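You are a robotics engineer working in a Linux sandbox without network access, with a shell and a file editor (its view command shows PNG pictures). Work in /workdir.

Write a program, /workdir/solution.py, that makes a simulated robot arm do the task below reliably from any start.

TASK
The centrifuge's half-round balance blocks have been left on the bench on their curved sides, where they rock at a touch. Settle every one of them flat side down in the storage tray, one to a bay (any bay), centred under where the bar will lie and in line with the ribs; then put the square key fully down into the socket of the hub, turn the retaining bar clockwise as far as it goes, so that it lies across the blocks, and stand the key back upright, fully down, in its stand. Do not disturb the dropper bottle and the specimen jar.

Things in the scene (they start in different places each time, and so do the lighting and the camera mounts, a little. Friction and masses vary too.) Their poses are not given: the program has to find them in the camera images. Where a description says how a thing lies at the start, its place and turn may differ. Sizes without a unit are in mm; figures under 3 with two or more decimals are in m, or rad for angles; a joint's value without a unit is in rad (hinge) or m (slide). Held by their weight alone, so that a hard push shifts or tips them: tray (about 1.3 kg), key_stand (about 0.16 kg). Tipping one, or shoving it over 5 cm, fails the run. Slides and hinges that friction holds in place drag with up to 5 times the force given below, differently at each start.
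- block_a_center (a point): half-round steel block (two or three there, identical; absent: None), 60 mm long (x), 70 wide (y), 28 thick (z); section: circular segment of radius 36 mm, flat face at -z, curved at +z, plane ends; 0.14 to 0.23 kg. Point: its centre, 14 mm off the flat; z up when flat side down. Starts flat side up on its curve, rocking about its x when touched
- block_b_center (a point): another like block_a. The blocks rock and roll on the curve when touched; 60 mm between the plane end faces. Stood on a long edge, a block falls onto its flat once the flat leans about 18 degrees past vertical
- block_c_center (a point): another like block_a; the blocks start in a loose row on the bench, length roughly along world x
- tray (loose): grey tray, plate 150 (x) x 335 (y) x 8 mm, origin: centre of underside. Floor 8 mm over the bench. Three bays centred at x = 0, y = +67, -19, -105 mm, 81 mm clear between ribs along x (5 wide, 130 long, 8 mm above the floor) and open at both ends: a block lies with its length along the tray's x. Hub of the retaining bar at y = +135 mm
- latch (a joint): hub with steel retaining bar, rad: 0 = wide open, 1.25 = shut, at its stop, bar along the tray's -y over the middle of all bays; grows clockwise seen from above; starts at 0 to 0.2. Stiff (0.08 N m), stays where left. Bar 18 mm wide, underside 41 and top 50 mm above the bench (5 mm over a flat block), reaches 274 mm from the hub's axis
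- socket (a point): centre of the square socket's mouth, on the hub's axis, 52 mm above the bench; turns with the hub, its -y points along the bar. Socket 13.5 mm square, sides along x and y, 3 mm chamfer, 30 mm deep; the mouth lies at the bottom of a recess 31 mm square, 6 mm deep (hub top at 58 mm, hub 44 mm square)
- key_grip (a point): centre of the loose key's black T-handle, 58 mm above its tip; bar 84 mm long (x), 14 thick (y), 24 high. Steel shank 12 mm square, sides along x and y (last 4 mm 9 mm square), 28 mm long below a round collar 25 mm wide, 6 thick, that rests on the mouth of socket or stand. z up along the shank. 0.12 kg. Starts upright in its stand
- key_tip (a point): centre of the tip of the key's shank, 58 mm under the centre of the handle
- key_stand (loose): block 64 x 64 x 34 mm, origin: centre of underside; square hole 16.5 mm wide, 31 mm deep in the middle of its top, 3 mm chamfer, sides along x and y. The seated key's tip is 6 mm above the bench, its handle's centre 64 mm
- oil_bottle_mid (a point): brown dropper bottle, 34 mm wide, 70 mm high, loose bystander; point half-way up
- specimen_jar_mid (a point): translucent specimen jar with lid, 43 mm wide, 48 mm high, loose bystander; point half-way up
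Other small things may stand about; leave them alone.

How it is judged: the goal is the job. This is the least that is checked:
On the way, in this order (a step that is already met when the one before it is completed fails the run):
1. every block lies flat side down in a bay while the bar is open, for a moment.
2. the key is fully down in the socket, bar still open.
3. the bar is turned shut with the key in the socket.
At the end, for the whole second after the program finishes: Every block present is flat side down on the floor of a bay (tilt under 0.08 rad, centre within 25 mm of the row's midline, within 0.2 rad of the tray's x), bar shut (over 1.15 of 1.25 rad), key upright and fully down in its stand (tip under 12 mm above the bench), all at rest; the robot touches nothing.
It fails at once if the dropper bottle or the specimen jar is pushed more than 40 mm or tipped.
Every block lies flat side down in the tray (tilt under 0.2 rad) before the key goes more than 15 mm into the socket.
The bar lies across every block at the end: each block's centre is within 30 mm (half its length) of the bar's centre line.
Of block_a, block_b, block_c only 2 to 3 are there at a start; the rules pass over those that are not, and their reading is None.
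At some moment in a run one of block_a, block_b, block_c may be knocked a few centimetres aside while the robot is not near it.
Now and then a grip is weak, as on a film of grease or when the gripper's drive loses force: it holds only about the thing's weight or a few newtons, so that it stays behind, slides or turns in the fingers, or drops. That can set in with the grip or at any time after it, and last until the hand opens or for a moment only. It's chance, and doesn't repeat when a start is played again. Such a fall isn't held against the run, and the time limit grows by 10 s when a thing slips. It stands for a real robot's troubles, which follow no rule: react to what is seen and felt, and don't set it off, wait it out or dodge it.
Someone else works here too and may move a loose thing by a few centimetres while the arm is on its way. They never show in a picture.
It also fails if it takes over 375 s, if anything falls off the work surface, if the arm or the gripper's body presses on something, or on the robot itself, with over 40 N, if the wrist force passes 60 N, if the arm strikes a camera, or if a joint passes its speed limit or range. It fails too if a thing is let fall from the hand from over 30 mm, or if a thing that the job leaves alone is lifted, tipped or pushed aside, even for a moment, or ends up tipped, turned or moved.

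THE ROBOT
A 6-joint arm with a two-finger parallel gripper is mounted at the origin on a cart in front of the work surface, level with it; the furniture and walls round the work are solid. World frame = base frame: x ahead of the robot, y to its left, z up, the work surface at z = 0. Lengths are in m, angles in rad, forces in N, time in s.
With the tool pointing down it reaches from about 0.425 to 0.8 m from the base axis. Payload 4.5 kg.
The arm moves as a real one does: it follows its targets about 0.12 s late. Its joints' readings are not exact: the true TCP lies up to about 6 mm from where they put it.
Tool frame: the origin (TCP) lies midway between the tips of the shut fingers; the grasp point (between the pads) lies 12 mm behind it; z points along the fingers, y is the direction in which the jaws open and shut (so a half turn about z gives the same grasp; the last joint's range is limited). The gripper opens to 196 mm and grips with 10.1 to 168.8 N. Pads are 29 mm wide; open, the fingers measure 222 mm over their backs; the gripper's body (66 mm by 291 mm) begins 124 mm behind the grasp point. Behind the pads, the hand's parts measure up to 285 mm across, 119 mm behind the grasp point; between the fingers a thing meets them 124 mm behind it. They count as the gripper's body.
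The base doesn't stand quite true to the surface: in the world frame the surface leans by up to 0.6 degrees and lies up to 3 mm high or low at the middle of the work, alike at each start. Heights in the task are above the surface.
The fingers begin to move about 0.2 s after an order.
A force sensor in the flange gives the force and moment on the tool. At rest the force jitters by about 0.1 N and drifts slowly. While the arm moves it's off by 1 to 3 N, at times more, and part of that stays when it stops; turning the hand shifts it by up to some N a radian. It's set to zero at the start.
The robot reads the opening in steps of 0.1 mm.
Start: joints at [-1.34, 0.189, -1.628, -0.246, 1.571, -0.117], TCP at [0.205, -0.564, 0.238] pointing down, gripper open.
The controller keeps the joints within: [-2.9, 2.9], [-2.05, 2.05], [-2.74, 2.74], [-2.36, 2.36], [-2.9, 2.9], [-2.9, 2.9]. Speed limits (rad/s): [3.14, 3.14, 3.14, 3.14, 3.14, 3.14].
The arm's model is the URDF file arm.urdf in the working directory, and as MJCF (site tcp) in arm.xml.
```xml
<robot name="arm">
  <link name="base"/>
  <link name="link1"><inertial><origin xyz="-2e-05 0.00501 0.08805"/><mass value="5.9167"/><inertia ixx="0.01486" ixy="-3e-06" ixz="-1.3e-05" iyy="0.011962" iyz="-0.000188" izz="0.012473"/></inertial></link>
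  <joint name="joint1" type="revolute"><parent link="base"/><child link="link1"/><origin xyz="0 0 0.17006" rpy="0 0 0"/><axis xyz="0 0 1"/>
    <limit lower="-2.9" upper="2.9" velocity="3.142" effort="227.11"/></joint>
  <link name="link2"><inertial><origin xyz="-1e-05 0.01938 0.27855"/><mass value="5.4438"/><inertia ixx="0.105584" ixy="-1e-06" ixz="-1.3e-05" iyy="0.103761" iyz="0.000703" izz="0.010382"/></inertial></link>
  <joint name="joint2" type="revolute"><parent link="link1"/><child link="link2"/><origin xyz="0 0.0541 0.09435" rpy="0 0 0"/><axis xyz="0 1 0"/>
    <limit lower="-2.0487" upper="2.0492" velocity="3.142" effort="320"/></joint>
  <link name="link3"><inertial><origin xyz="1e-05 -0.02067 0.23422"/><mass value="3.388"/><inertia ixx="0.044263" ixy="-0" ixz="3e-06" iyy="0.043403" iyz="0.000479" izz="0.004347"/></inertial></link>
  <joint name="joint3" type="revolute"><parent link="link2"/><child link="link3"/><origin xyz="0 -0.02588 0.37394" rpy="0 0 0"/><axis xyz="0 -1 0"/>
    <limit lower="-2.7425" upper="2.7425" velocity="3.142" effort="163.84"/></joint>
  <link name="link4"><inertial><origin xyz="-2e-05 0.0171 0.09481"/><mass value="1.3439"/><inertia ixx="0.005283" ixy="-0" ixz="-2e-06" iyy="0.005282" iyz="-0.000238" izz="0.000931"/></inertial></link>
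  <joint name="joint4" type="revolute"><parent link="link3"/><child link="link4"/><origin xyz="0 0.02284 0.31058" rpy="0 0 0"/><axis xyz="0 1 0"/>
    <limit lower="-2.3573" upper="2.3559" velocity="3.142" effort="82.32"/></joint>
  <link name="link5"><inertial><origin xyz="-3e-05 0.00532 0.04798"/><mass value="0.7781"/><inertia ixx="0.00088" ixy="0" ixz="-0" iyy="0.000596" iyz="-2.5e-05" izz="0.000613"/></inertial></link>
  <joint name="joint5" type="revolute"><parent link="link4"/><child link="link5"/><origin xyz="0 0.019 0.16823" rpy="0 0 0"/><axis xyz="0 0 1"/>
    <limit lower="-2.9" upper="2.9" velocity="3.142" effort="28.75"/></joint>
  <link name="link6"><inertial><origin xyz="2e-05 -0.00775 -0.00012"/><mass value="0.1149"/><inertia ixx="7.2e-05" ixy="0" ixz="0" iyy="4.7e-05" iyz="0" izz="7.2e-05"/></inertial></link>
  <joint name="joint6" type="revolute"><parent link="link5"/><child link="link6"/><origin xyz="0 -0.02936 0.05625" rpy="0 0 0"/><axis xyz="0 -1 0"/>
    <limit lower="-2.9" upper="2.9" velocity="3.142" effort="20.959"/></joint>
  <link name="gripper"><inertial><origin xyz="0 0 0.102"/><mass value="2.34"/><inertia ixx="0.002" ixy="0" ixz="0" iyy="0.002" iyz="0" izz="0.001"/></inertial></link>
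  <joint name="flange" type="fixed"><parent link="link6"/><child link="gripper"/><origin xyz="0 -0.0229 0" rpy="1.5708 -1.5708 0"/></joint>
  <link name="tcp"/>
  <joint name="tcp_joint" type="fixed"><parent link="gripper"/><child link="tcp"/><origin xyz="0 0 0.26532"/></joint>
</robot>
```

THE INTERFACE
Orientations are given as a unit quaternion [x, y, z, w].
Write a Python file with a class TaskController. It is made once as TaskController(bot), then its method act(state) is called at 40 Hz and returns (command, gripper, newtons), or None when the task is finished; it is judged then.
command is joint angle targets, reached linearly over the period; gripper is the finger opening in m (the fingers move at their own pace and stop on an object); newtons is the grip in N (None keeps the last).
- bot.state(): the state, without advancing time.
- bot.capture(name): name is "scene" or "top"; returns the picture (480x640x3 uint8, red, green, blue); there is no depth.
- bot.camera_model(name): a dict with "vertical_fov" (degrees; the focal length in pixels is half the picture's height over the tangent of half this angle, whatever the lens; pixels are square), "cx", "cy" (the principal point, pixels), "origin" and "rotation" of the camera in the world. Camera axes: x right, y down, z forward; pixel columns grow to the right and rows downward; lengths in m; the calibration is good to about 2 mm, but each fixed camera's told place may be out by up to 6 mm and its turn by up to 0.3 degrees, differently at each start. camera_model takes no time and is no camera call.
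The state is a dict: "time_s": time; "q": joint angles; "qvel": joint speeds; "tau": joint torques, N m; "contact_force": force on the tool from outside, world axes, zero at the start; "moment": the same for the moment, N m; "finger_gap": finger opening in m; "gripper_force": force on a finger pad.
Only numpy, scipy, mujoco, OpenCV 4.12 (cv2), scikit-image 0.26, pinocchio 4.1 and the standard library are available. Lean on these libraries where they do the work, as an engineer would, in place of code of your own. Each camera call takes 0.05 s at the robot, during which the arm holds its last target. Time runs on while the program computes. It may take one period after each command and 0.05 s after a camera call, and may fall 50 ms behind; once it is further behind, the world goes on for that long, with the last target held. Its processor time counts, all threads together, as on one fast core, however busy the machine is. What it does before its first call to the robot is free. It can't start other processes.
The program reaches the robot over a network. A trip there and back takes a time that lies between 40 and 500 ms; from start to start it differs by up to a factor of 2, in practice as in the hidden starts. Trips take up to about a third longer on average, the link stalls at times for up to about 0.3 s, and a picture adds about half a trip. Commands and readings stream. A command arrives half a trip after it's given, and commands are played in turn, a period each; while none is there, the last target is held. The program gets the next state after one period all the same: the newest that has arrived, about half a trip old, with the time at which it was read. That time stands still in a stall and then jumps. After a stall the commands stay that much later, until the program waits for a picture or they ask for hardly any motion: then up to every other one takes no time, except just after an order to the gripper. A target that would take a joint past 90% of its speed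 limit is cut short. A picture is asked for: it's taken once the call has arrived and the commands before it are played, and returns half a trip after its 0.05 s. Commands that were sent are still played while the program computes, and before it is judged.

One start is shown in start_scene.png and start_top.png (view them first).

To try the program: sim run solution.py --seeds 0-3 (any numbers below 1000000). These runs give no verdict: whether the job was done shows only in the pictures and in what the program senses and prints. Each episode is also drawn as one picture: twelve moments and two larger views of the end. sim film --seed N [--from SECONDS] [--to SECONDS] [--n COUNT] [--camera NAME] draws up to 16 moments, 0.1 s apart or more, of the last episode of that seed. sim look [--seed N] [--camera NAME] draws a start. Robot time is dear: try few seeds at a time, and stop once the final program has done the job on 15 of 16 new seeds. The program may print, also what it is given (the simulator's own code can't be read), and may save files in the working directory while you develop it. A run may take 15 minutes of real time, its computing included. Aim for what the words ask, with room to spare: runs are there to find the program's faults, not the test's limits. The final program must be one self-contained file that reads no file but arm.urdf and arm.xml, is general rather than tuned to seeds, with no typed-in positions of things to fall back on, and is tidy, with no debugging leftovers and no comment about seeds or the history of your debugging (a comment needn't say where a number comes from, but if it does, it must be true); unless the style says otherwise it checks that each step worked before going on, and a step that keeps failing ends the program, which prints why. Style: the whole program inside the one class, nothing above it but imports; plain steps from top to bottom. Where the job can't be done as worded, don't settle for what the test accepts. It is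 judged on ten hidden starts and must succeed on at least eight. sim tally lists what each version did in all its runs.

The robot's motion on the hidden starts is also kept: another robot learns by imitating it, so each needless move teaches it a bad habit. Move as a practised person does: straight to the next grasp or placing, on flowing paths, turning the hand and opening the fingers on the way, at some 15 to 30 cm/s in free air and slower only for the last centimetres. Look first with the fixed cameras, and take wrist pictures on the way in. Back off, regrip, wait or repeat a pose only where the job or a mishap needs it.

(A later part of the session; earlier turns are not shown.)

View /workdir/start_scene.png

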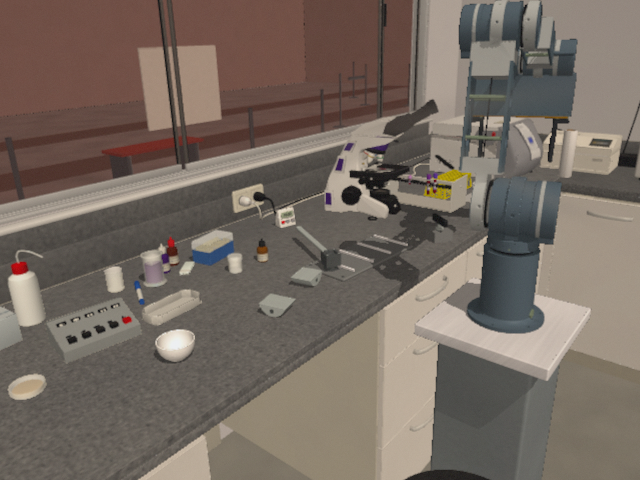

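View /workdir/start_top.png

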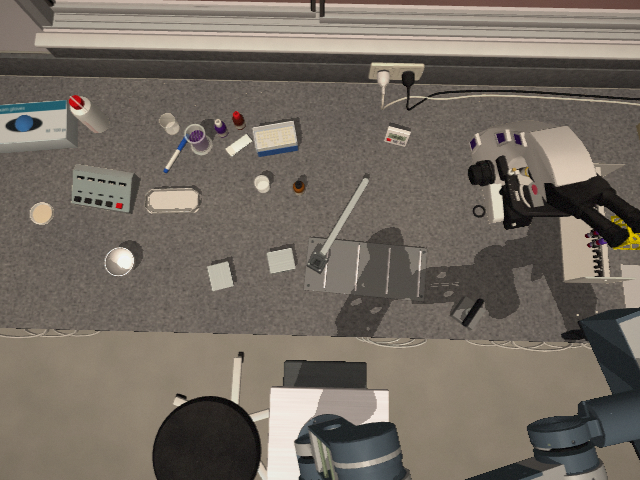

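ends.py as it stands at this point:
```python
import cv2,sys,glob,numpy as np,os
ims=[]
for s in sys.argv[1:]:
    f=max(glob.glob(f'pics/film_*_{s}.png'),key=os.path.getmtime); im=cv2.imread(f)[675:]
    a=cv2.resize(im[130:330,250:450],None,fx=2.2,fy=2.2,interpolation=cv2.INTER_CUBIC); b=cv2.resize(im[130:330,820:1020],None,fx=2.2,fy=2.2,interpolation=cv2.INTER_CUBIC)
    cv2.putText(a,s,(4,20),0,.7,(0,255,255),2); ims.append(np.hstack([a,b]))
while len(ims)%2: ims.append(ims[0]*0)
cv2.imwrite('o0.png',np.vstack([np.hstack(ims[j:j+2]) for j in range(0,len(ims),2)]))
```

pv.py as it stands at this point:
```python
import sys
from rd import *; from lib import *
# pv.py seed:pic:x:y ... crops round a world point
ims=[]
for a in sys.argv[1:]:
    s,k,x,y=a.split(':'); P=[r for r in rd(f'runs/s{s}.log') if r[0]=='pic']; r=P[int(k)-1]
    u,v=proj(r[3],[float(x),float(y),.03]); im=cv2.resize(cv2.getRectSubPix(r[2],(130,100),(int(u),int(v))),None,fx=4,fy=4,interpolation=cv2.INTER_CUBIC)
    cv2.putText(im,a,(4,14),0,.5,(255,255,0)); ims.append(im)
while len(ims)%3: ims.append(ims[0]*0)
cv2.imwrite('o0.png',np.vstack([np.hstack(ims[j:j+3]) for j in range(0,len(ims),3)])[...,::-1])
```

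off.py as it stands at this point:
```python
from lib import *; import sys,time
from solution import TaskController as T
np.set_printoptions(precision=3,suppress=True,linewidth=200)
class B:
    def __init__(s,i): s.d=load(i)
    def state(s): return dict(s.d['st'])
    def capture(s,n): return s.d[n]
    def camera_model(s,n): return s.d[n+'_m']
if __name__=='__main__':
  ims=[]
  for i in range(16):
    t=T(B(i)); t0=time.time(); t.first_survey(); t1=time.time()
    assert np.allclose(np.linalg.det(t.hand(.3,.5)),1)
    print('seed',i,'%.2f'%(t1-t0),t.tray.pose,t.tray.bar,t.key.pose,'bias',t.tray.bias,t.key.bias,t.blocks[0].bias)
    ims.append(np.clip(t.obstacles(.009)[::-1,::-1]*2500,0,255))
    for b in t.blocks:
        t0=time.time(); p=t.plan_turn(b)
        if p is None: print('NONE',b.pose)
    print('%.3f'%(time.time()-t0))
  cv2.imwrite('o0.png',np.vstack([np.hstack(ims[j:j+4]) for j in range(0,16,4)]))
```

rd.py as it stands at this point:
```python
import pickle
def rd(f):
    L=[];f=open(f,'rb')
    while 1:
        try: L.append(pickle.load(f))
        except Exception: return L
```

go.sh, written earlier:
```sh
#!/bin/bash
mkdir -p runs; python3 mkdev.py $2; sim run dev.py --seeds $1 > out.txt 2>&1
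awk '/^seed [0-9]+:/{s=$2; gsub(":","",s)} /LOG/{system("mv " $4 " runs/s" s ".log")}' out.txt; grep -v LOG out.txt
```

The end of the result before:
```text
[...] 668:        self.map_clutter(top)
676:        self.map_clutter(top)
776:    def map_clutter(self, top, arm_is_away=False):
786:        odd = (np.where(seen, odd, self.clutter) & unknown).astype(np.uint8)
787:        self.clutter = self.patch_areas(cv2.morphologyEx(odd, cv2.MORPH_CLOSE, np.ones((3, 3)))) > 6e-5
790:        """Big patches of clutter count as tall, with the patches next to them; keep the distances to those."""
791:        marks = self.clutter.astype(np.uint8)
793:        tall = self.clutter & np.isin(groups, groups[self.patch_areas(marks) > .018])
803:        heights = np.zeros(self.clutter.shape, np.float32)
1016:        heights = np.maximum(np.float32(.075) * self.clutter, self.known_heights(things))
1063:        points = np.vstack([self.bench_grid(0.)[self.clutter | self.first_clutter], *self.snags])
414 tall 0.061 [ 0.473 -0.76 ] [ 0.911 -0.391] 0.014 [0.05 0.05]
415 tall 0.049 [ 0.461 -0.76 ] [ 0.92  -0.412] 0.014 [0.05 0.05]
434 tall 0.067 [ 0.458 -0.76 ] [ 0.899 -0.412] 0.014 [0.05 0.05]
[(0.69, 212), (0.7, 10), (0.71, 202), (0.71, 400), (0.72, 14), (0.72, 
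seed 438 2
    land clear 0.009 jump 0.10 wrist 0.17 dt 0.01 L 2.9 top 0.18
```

```bash
cd /workdir && ./go.sh 400,420,304,306 x4.py; python3 ends.py 400 420 304 306
```

View /workdir/o0.png

```text
seed 400: ran (117.02 s, 2.11 s of it while the program computed)
  peaks (forces smoothed over 0.04 s; joint_speed as a share of its limit): {'wrist_N': 11.57, 'joint_speed': 0.6}; upsets: ['block_b knocked at 62.5 s']
  printed:
    9.6 p4 track True 0.0 [1.5  2.25 0.  ] 0.62 [-0.1637     inf  0.0497] 0.070
    23.1 p7 track True 0.0 [ 2.8021 -4.8882 22.3151] 0.64 [-0.1238     inf  0.4173] 0.070
    37.8 p11 track True 0.0 [ 3.7265 -0.8698 27.8938] 0.60 [-0.1582     inf  0.77  ] 0.076
    46.8 p13 track True 0.008 [-26.9723   1.2233   0.    ] 1.00 [-0.025 -0.019  0.   ] 0.064
    46.8 p14 slide [-0.025 -0.019  0.   ]
    53.3 p15 track True 0.008 [-25.9733   1.178    0.    ] 1.00 [-0.026 -0.019  0.   ] 0.067
    53.3 p16 slide [-0.026 -0.019  0.   ]
    58.0 p16 slide [ 0.009 -0.105  0.   ]
    62.8 p17 track False 0.008 [0. 0. 0.] 0.29 [ 0.    -0.019  0.   ] 0.007
    62.8 p17 track True 0.008 [ 7.9914 -0.3702  0.    ] 1.00 [ 0.008 -0.105  0.   ] 0.046
    62.8 p18 shut_bar: a block is no longer where it was
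    64.0 p19 track True 0.008 [-28.9689   1.3418   0.    ] 1.00 [-0.029 -0.019  0.   ] 0.059
    64.0 p19 slide [-0.029 -0.019  0.   ]
    70.2 p20 track True 0.008 [-27.97     1.2956   0.    ] 1.00 [-0.028 -0.019  0.   ] 0.058
    70.2 p21 slide [-0.028 -0.019  0.   ]
    76.7 p22 track True 0.008 [-27.97     1.2956   0.    ] 1.00 [-0.028 -0.019  0.   ] 0.048
    76.7 p23 slide [-0.028 -0.019  0.   ]
    83.3 p24 track True 0.008 [-27.97     1.2956   0.    ] 1.00 [-0.028 -0.019  0.   ] 0.049
    83.3 p25 slide [-0.028 -0.019  0.   ]
    89.9 p26 track False 0.008 [0. 0. 0.] 0.33 [ 0.    -0.019  0.   ] 0.068
    89.9 p27 shut_bar: a block is no longer where it was
    91.9 p29 track False 0.008 [0. 0. 0.] 0.34 [ 0.    -0.019  0.   ] 0.061
    91.9 p30 shut_bar: a block is no longer where it was
    95.3 p31 track True 0.008 [    0.5374    10.3565 -3132.3461] 1.00 [0.002 0.066 0.   ] 0.045
    95.3 p31 track True 0.008 [    0.5627     8.5938 -3130.7315] 1.00 [ 0.    -0.105  0.   ] 0.049
    95.3 p31 track True 0.008 [    1.1971     9.517  -2992.558 ] 1.00 [ 0.    -0.019  0.   ] 0.041
    95.3 p31 track True 0.008 [  -40.7126   -69.8935 -1624.1054] 1.00 [0.002 0.066 0.   ] 0.045
    95.3 p31 track True 0.008 [   45.2874   -73.6435 -1635.1417] 1.00 [0.002 0.066 0.   ] 0.045
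    98.2 p32 track True 0.008 [ 5.9944 -0.2594  0.    ] 1.00 [ 0.006 -0.105  0.   ] 0.048
    98.2 p32 track False 0.008 [0. 0. 0.] 0.32 [ 0.    -0.019  0.   ] 0.060
    98.2 p33 shut_bar: a block is no longer where it was
    100.1 p35 track False 0.008 [0. 0. 0.] 0.33 [-0.001 -0.019  0.   ] 0.065
    100.1 p36 shut_bar: a block is no longer where it was
    103.6 p37 track True 0.008 [ 0.1737 12.8978 23.4477] 1.00 [ 0.    -0.019  0.   ] 0.039
    103.6 p37 track True 0.008 [    1.38      10.4359 -3133.7239] 1.00 [0.003 0.066 0.   ] 0.047
    103.6 p37 track True 0.008 [    0.1709     8.7297 -3132.1093] 1.00 [ 0.    -0.105  0.   ] 0.047
    103.6 p37 track True 0.008 [  -39.87     -69.8141 -1625.4832] 1.00 [0.003 0.066 0.   ] 0.047
    103.6 p37 track True 0.008 [   46.13     -73.5641 -1636.5195] 1.00 [0.003 0.066 0.   ] 0.047
    106.6 p38 track True 0.008 [ 5.9948 -0.2502  0.    ] 1.00 [ 0.006 -0.105  0.   ] 0.048
    106.6 p38 track False 0.008 [0. 0. 0.] 0.32 [ 0.    -0.019  0.   ] 0.067
    106.6 p39 shut_bar: a block is no longer where it was
    108.5 p41 track False 0.008 [0. 0. 0.] 0.33 [-0.001 -0.019  0.   ] 0.067
    108.5 p42 shut_bar: a block is no longer where it was
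    111.8 p43 track True 0.008 [    1.2919    10.3191 -3132.3461] 1.00 [0.003 0.066 0.   ] 0.049
    111.8 p43 track True 0.008 [    0.3181     8.5986 -3130.7315] 1.00 [ 0.    -0.105  0.   ] 0.048
    111.8 p43 track True 0.008 [ 0.2025  6.2718 52.7831] 1.00 [ 0.    -0.019  0.   ] 0.041
    111.8 p43 track True 0.008 [  -39.9581   -69.9309 -1624.1054] 1.00 [0.003 0.066 0.   ] 0.049
    111.8 p43 track True 0.008 [   45.2919   -73.1809 -1602.0329] 1.00 [0.003 0.066 0.   ] 0.049
    114.8 p44 track False 0.008 [0. 0. 0.] 0.31 [ 0.    -0.019  0.   ] 0.069
    114.8 p45 shut_bar: a block is no longer where it was
    114.8 p45 Stopped: shut_bar failed 8 times
seed 420: ran (65.82 s, 0.69 s of it while the program computed)
  peaks (forces smoothed over 0.04 s; joint_speed as a share of its limit): {'wrist_N': 24.22, 'joint_speed': 0.48}
  printed:
    10.9 p4 track True 0.0 [  1.793    4.5951 -16.7363] 0.54 [-0.1149     inf  0.3632] 0.079
    26.5 p8 track True 0.0 [-9.9023 19.9437 -0.    ] 0.54 [-0.1389     inf  0.731 ] 0.078
    43.9 p12 depth 2.1 [651.8715  63.5573  98.25  ]
    48.6 p12 depth 26.0 [648.9679  64.1224  73.6573]
    61.7 p14 depth 30.4 [ 500.7502 -398.9905   53.1739]
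    64.0 p15 Done: the blocks are under the bar and the key is in its stand.
seed 304: ran (57.7 s, 0.71 s of it while the program computed)
  peaks (forces smoothed over 0.04 s; joint_speed as a share of its limit): {'wrist_N': 20.17, 'joint_speed': 0.6}
  printed:
    10.1 p4 track True 0.0 [ 2.0261 -2.5691 16.7363] 0.63 [-0.1585     inf  0.3085] 0.091
    25.6 p7 track True 0.0 [ 6.9403 -3.586  22.3151] 0.61 [-0.056    inf  0.315] 0.091
    42.8 p11 depth 21.7 [584.8269  20.0328  76.5696]
    54.2 p13 depth 31.0 [ 400.24   -193.2587   57.2106]
    56.0 p14 Done: the blocks are under the bar and the key is in its stand.
seed 306: ran (79.58 s, 0.88 s of it while the program computed)
  peaks (forces smoothed over 0.04 s; joint_speed as a share of its limit): {'wrist_N': 20.58, 'joint_speed': 0.52}; upsets: ['tray was moved 31 mm at 2.5 s']
  printed:
    10.0 p4 track True 0.0 [ 4.3712 -4.1121 16.7363] 0.60 [0.1851    inf 0.2297] 0.084
    26.1 p8 track True 0.0 [11.3097 -5.3358 27.8938] 0.62 [0.0815    inf 0.5889] 0.095
    42.2 p11 track True 0.0 [12.9881 -6.8839 44.6301] 0.60 [0.0738    inf 0.6077] 0.095
    60.3 p16 depth 28.7 [ 419.5906 -171.6318   72.278 ]
    67.8 p18 depth 0.1 [510.8579 -16.4765  82.8709]
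    71.1 p18 depth 4.0 [508.8213 -16.2739  79.0376]
    75.8 p18 depth 27.7 [506.4062 -15.9386  52.8027]
    77.8 p19 Done: the blocks are under the bar and the key is in its stand.
seed 304 drawn, picture: /workdir/pics/film_151_304.png
seed 306 drawn, picture: /workdir/pics/film_151_306.png
seed 400 drawn, picture: /workdir/pics/film_151_400.png
seed 420 drawn, picture: /workdir/pics/film_151_420.png
4 run
```

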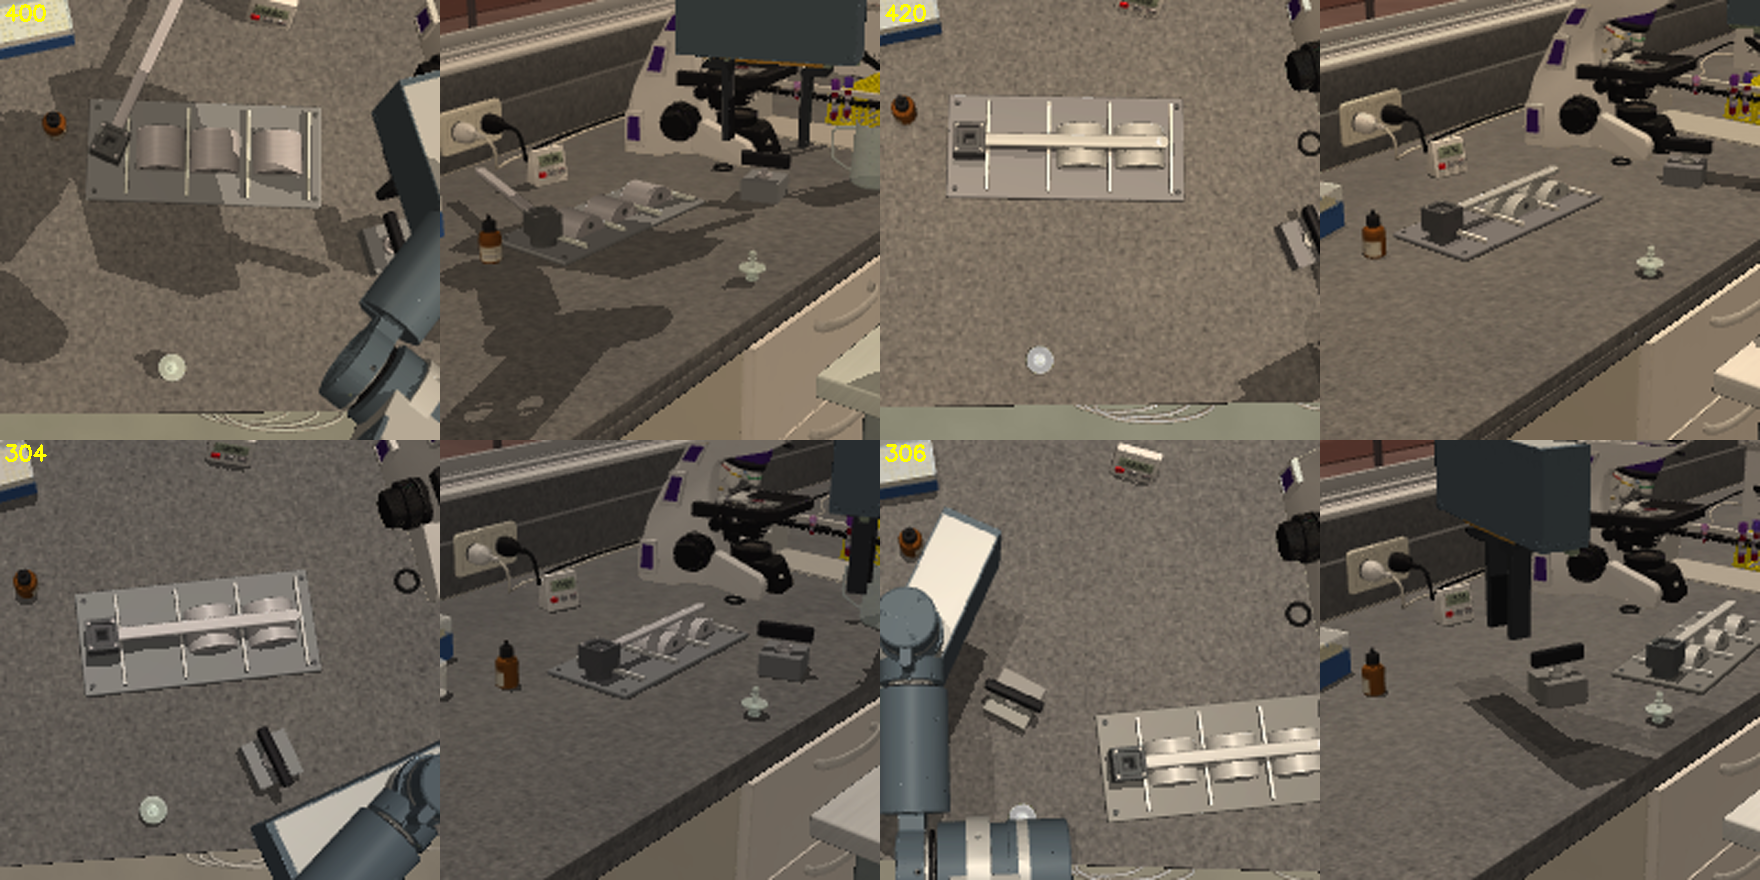

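```bash
cd /workdir && python3 pv.py 400:13:0.66:-0.09 400:15:0.66:-0.09 400:17:0.66:-0.09 400:19:0.66:-0.09 400:20:0.66:-0.09 400:26:0.66:-0.09 400:29:0.66:-0.09 400:31:0.66:-0.09 400:32:0.66:-0.09; ls runs/*.log | wc -l; ls runs/s*.log; ls t*.py
```

View /workdir/o0.png

```text
22
runs/s0.log
runs/s1.log
runs/s10.log
runs/s103.log
runs/s11.log
runs/s12.log
runs/s13.log
runs/s14.log
runs/s2.log
runs/s200.log
runs/s202.log
runs/s3.log
runs/s304.log
runs/s306.log
runs/s4.log
runs/s400.log
runs/s420.log
runs/s5.log
runs/s6.log
runs/s7.log
runs/s8.log
runs/s9.log
t1.py
t10.py
t11.py
t12.py
t13.py
t14.py
t15.py
t16.py
t17.py
t18.py
t2.py
t3.py
t4.py
t5.py
t6.py
t7.py
t8.py
t9.py
tq.py
tv.py
```

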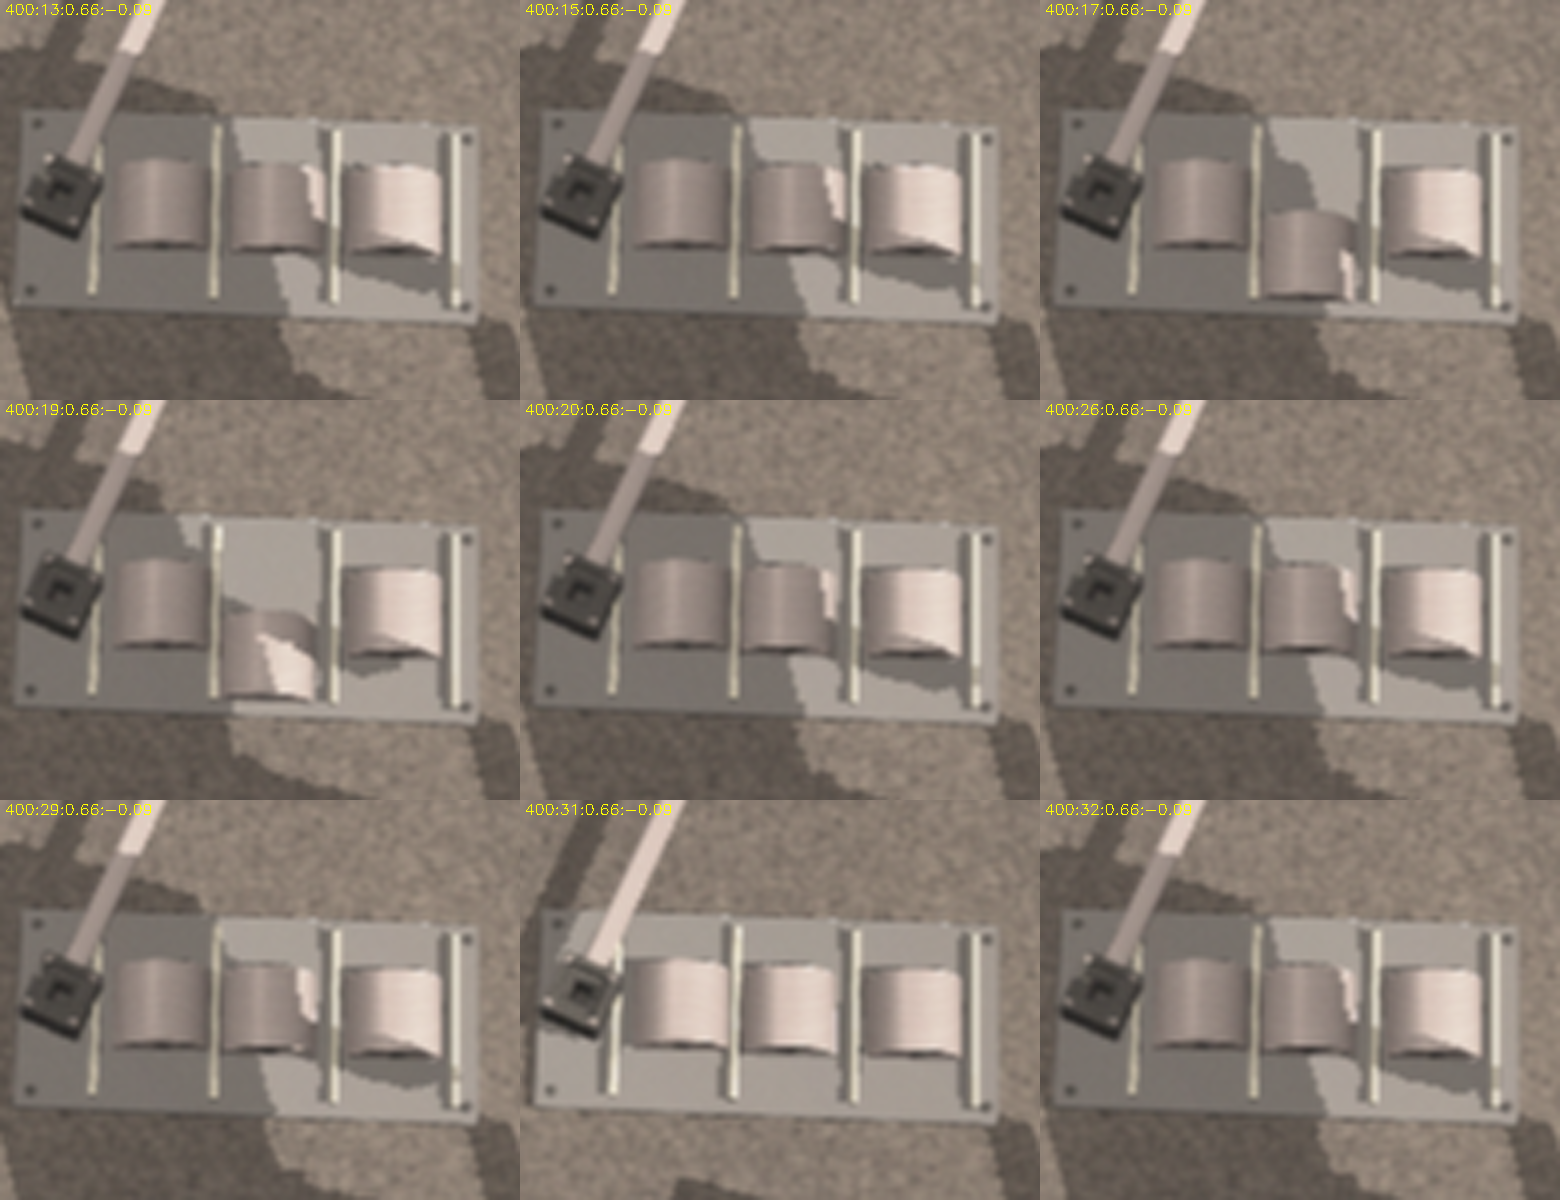

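```bash
cd /workdir && cat > t19.py <<'E'
from off import *; from rd import *; import glob,pickle
D=[]
for f in sorted(glob.glob('runs/s*.log')):
    L=rd(f); P=[r for r in L if r[0]=='pic']
    class Bot:
        k=0
        def state(s): return P[0][4]
        def capture(s,n): s.k+=1; return P[s.k-1][2]
        def camera_model(s,n): return P[max(s.k-1,0)][3]
    b=Bot(); t=T(b)
    if P[0][1]!='top' or P[1][1]!='scene': continue
    t.first_survey()
    for k in range(2,len(P)):
        if P[k][1]!='top': continue
        b.k=k; t.state=P[k][4]; t.q=P[k][5]; top=t.look('top')
        pose,sc,seen=t.fit(top,t.parts(t.tray)[:-1],t.tray.pose,(.04,.04))
        if seen<.35 or sc<.36: continue
        t.tray.pose=pose
        for bay in t.BAYS:
            if not t.in_sight(top,t.on_tray(0,bay)): continue
            D.append((f,k+1,bay,pose,top.grey,top.free,top.origin,top.axes,top.focal,top.centre,top.image))
pickle.dump(D,open('bays.pkl','wb')); print(len(D))
E
python3 t19.py
cat > t20.py <<'E'
from off import *; import pickle
from types import SimpleNamespace as N
from scipy import ndimage
t=T(B(0)); t.first_survey()
D=pickle.load(open('bays.pkl','rb'))
def rows(top,pose,xs,n):
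    p=t.box(xs,np.linspace(-.028,.028,n),[0]); p[:,2]=np.sqrt(.036**2-p[:,1]**2)-.004
    px=t.project(top,t.place(p,pose).reshape(-1,n,3)); return np.diff(np.log(t.sample(top.grey,px)+1)),t.sample(top.free,px).min(1)
def new(top,bay):
    xs=np.arange(-.09,.0901,.001); s,fr=rows(top,t.on_tray(0,bay),xs,17)
    s=ndimage.median_filter(s,(7,1))
    c=np.minimum(np.median(np.abs(s),1),.02)*fr
    m=ndimage.uniform_filter1d(c,61,mode='constant'); return xs[m.argmax()],m.max(),c
def new2(top,bay):
    xs=np.arange(-.09,.0901,.001); s,fr=rows(top,t.on_tray(0,bay),xs,17)
    s=s*np.repeat([1,-1],8)
    c=np.clip(np.median(s,1),0,.025)*fr
    m=ndimage.uniform_filter1d(c,61,mode='constant'); return xs[m.argmax()],m.max(),c
R=[];ims=[]
for f,k,bay,pose,g,fr,o,a,fo,ce,im in D:
    top=N(grey=g,free=fr,origin=o,axes=a,focal=fo,centre=ce); t.tray.pose=pose
    x0=t.along_bay(top,bay); x1,m1,c=new(top,bay); x2,m2,c2=new2(top,bay)
    sh=max(t.shading(top,t.on_tray(x,bay)) for x in (x0,x1,x2))
    if sh<.025: continue
    R.append((x0,x1,x2,m1,m2))
    if np.ptp([x0,x1,x2])>.0045:
        p=t.box(np.arange(.09,-.09,-.001),np.arange(.05,-.05,-.001),[.025]); v=t.sample(im,t.project(top,t.place(p,t.on_tray(0,bay)).reshape(180,100,3))).copy()
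        for j,(x,col) in enumerate(((x0,(255,0,0)),(x1,(0,255,0)),(x2,(0,80,255)))):
            r=int(90-x*1000); cv2.line(v,(2+4*j,r-30),(2+4*j,r+30),col,2)
        cv2.putText(v,f[6:-4]+':%d'%k,(20,12),0,.4,(255,255,0)); ims.append(v)
R=np.array(R); print(len(R),len(ims)); ok=np.abs(R[:,:3]).min(1)<.004; print(R[ok,:3].mean(0)*1e3,R[ok,:3].std(0)*1e3,(np.abs(R[ok,:3])>.008).sum(0))
ims=ims[:80]
while len(ims)%16: ims.append(ims[0]*0)
cv2.imwrite('o0.png',np.vstack([np.hstack(ims[j:j+16]) for j in range(0,len(ims),16)])[...,::-1])
E
python3 t20.py
```

View /workdir/o0.png

```text
615
323 213
[-1.258 -4.942 -0.291] [8.704 4.188 6.145] [13 21  5]
```

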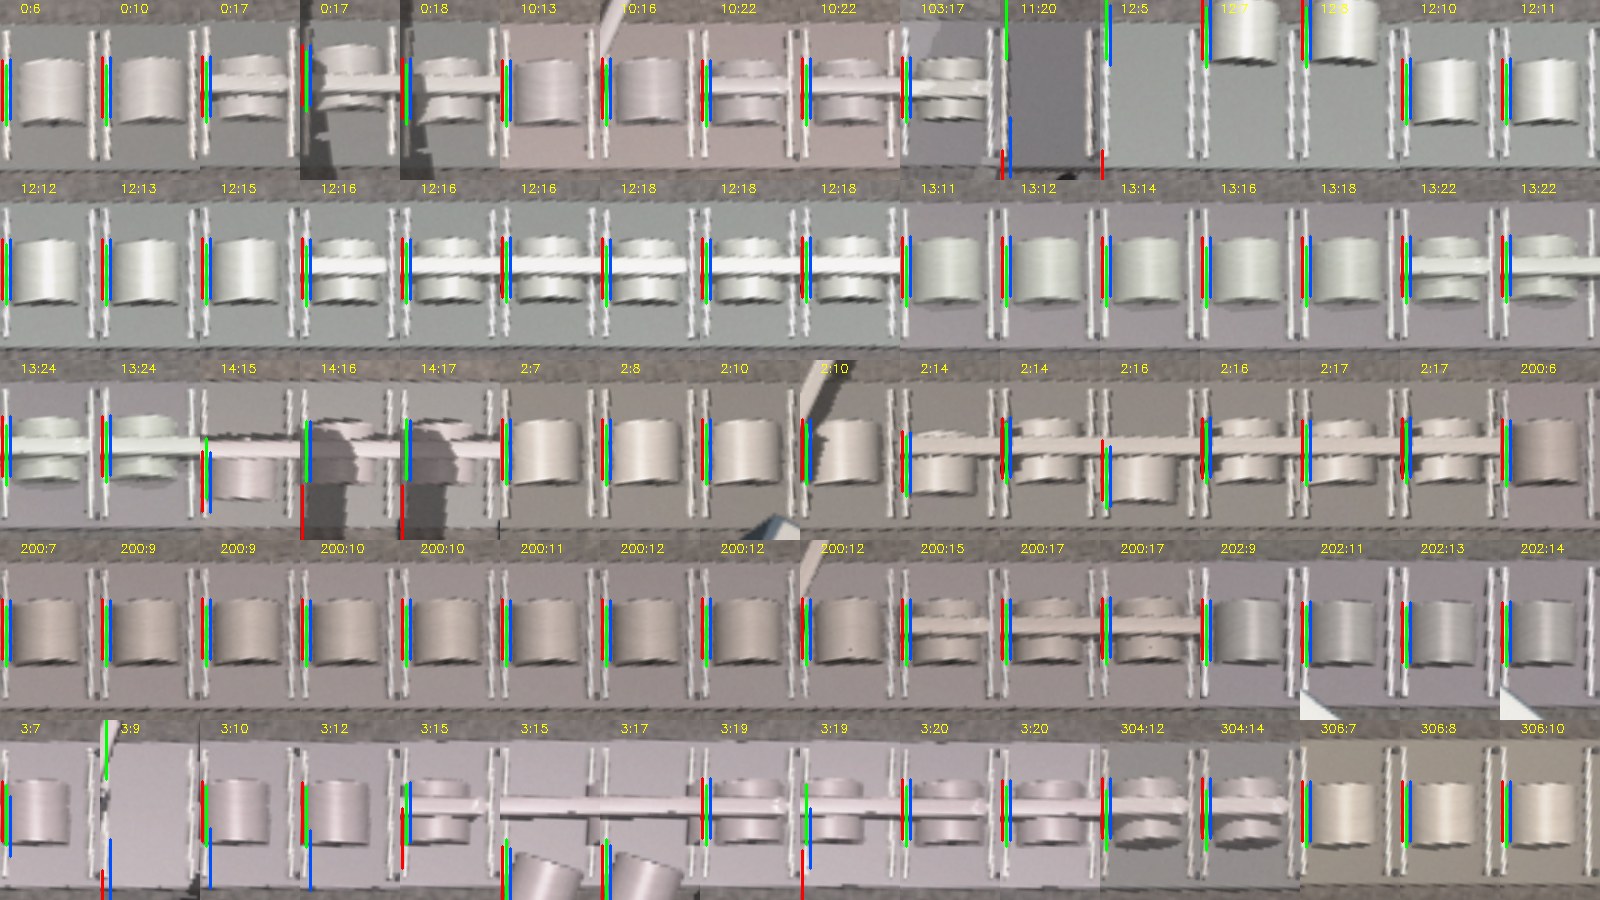

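```bash
cd /workdir && cat > t21.py <<'E'
exec(open('t20.py').read().split('def new(')[0])
xs=np.arange(-.09,.0901,.001)
def var(top,bay,cap,frac,mf,q=50,n=17):
    s,fr=rows(top,t.on_tray(0,bay),xs,n)
    if mf: s=ndimage.uniform_filter1d(s,mf,axis=0)
    c=np.minimum(np.percentile(np.abs(s),q,axis=1),cap)*fr
    m=ndimage.uniform_filter1d(c,61,mode='constant'); return xs[m>=frac*m.max()].mean()
V=[(.02,.95,0),(.02,.9,0),(.03,.9,0),(.03,.95,7),(.03,.9,7),(.05,.9,7),(.05,.9,0),(.03,.9,7,35),(.03,.9,0,35),(.03,.9,11,50)]
R=[];K=[]
for f,k,bay,pose,g,fr,o,a,fo,ce,im in D:
    top=N(grey=g,free=fr,origin=o,axes=a,focal=fo,centre=ce); t.tray.pose=pose
    r=[t.along_bay(top,bay)]+[var(top,bay,*v) for v in V]
    if t.shading(top,t.on_tray(np.median(r),bay))<.025 or abs(np.median(r))>.05: continue
    R.append(r); K.append((f[6:-4],k,bay))
R=np.array(R)*1e3; ok=np.abs(np.median(R,1)+2)<6; print(ok.sum()); print(R[ok].mean(0)); print(R[ok].std(0)); print(R[ok].min(0)); print(R[ok].max(0))
for k,r in zip(K,R):
    if abs(np.median(r)+2)>=6 or np.abs(r).max()>8: print(k,np.round(r))
E
python3 t21.py
```

```text
294
[-1.116 -2.43  -2.697 -2.569 -2.429 -2.738 -2.748 -3.076 -2.472 -2.665 -2.714]
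[9.799 1.781 1.839 1.803 1.939 2.225 2.582 2.335 2.36  1.956 2.651]
[-70.   -8.   -8.3  -8.   -8.  -11.5 -14.5 -13.  -12.5  -8.  -14. ]
[9.  2.5 2.5 2.5 2.5 2.  2.  2.  3.  2.  2.5]
('0', 17, -0.019) [14. 11. 11. 11. 12. 12. 12. 11. 13. 12. 13.]
('11', 9, 0.066) [36. 46. 40. 45. 46. 45. 45. 44. 44. 44. 39.]
('11', 11, 0.066) [36. 45. 39. 45. 46. 46. 43. 42. 44. 44. 40.]
('14', 15, -0.019) [-32. -22. -22. -23. -16. -21. -21. -22. -15. -23. -20.]
('14', 16, -0.019) [-66.  -2.  -2.  -1.  -0.  -0.   1.   1.   2.   0.  -0.]
('14', 17, -0.019) [-66.  -2.  -2.  -2.  -1.  -1.   0.   1.   1.  -1.  -1.]
('2', 14, -0.019) [-12. -21. -21. -21. -21. -21. -22. -22. -22. -22. -21.]
('2', 16, -0.019) [-21. -29. -28. -28. -29. -28. -27. -29. -27. -29. -26.]
('3', 15, -0.105) [-29.  -4.  -4.  -4.  -4.  -4.  -4.  -3.  -3.  -3.  -4.]
('3', 19, -0.019) [-70.  -3.  -3.  -3.  -3.  -3.  -3.  -4.  -2.  -3.  -3.]
('304', 12, -0.105) [  1.  -4.  -4.  -4.  -5.  -6.  -6.  -4.  -5.  -4. -11.]
('304', 14, -0.105) [  1.  -4.  -4.  -4.  -5. -11. -12.  -5.  -4.  -3. -12.]
('400', 13, -0.105) [ 8.  0.  0. -2. -1. -1. -3. -3. -3. -3. -4.]
('400', 15, -0.105) [ 9.  0.  0. -2. -1. -2. -3. -4. -3. -3. -7.]
('400', 15, -0.019) [-26.  -2.  -2.  -3.  -2.  -2.  -2.  -3.  -3.  -3.  -2.]
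('400', 17, -0.105) [ 8. -1. -2. -4. -3. -3. -5. -6. -6. -5. -4.]
('400', 17, -0.019) [  3. -44. -44. -43. -40. -43. -42. -44. -40. -40. -41.]
('400', 19, -0.105) [  6.  -5.  -5.  -8.  -8.  -9. -12. -12. -10.  -8. -10.]
('400', 19, -0.019) [-29. -37. -42. -37. -36. -37. -37. -38. -36. -36. -37.]
('400', 20, -0.105) [  8.  -2.  -2.  -4.  -3.  -6. -10.  -6.  -4.  -5. -13.]
('400', 20, -0.019) [-29.  -4.  -4.  -4.  -3.  -3.  -3.  -3.  -3.  -3.  -3.]
('400', 22, -0.019) [-29.  -2.  -2.  -2.  -1.  -2.  -1.  -2.  -1.  -2.  -1.]
('400', 24, -0.019) [-29.  -2.  -3.  -2.  -1.  -1.  -0.  -1.  -1.  -2.  -1.]
('400', 26, -0.105) [  8.  -1.  -1.  -3.  -3.  -8. -11.  -8.  -4.  -5. -12.]
('400', 26, -0.019) [-37.  -2.  -2.  -2.  -1.  -2.  -1.  -2.  -2.  -1.  -1.]
('400', 28, -0.105) [  6.  -4.  -5.  -7.  -7.  -8. -10. -11.  -9.  -7.  -8.]
('400', 29, -0.105) [  6.  -1.  -1.  -9.  -5. -12. -14. -13.  -9.  -5. -14.]
('400', 29, -0.019) [-39.  -2.  -2.  -2.  -2.  -2.  -2.  -3.  -2.  -3.  -2.]
('400', 31, 0.066) [  2.  -1.  -1.  -3.  -2.  -3.  -4.  -5. -10.  -7.  -2.]
('400', 32, -0.019) [-35.  -2.  -3.  -2.  -1.  -2.  -1.  -2.  -1.  -2.  -1.]
('400', 34, -0.105) [  6.  -5.  -5.  -8.  -9.  -9. -13. -11. -10.  -7.  -9.]
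('400', 35, -0.105) [ 8. -1. -1. -4. -3. -3. -5. -7. -5. -5. -7.]
('400', 35, -0.019) [-35.  -2.  -3.  -2.  -2.  -2.  -2.  -2.  -2.  -2.  -2.]
('400', 37, 0.066) [ 2. -1. -1. -3. -3. -4. -4. -5. -9. -8. -3.]
('400', 38, -0.019) [-36.  -2.  -3.  -2.  -2.  -2.  -2.  -2.  -2.  -2.  -2.]
('400', 40, -0.105) [  6.  -5.  -5.  -8.  -8.  -9. -13. -12. -10.  -8. -10.]
('400', 41, -0.105) [  7.  -1.  -2.  -7.  -3. -10. -12. -12.  -5.  -5. -14.]
('400', 41, -0.019) [-38.  -2.  -2.  -3.  -2.  -2.  -1.  -2.  -2.  -2.  -1.]
('400', 43, 0.066) [ 2. -1. -1. -3. -2. -3. -4. -5. -9. -7. -2.]
('400', 44, -0.105) [  6.  -1.  -1.  -3.  -3.  -4.  -7.  -6.  -5.  -5. -11.]
('400', 44, -0.019) [-36.  -2.  -2.  -2.  -1.  -2.  -1.  -2.  -2.  -3.  -1.]
('5', 15, -0.105) [  0.  -2.  -8.  -2.  -2. -10.  -7.  -3.  -2.  -2. -10.]
('5', 15, -0.019) [15. 13. 16. 12. 12. 12. 12. 12. 12. 12. 11.]
('7', 10, -0.105) [-13. -16. -16. -16. -16. -17. -17. -17. -16. -16. -16.]
('9', 8, -0.105) [-1. -7. -8. -8. -8. -8. -9. -9. -8. -8. -8.]
('9', 11, -0.105) [ 8.  1.  2.  2.  1.  1. -1. -0.  1.  1.  1.]
('9', 11, -0.019) [8. 3. 3. 3. 2. 2. 2. 2. 1. 2. 2.]
('9', 13, -0.105) [ 0. -7. -6. -7. -7. -7. -8. -8. -7. -7. -8.]
('9', 22, -0.019) [-1. -8. -8. -8. -8. -8. -8. -8. -7. -7. -8.]
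('9', 26, 0.066) [  1.  -6.  -6.  -6.  -7. -11. -14. -13. -11.  -6. -12.]
('9', 28, -0.105) [  0.  -6.  -6.  -6.  -6. -11. -13.  -7.  -5.  -5. -12.]
('9', 28, -0.019) [ -1.  -7. -12. -12.  -8. -13. -15. -14. -14. -11. -13.]
('9', 28, 0.066) [  1.  -6.  -8.  -6.  -6. -11. -14. -13. -12.  -5. -11.]
```

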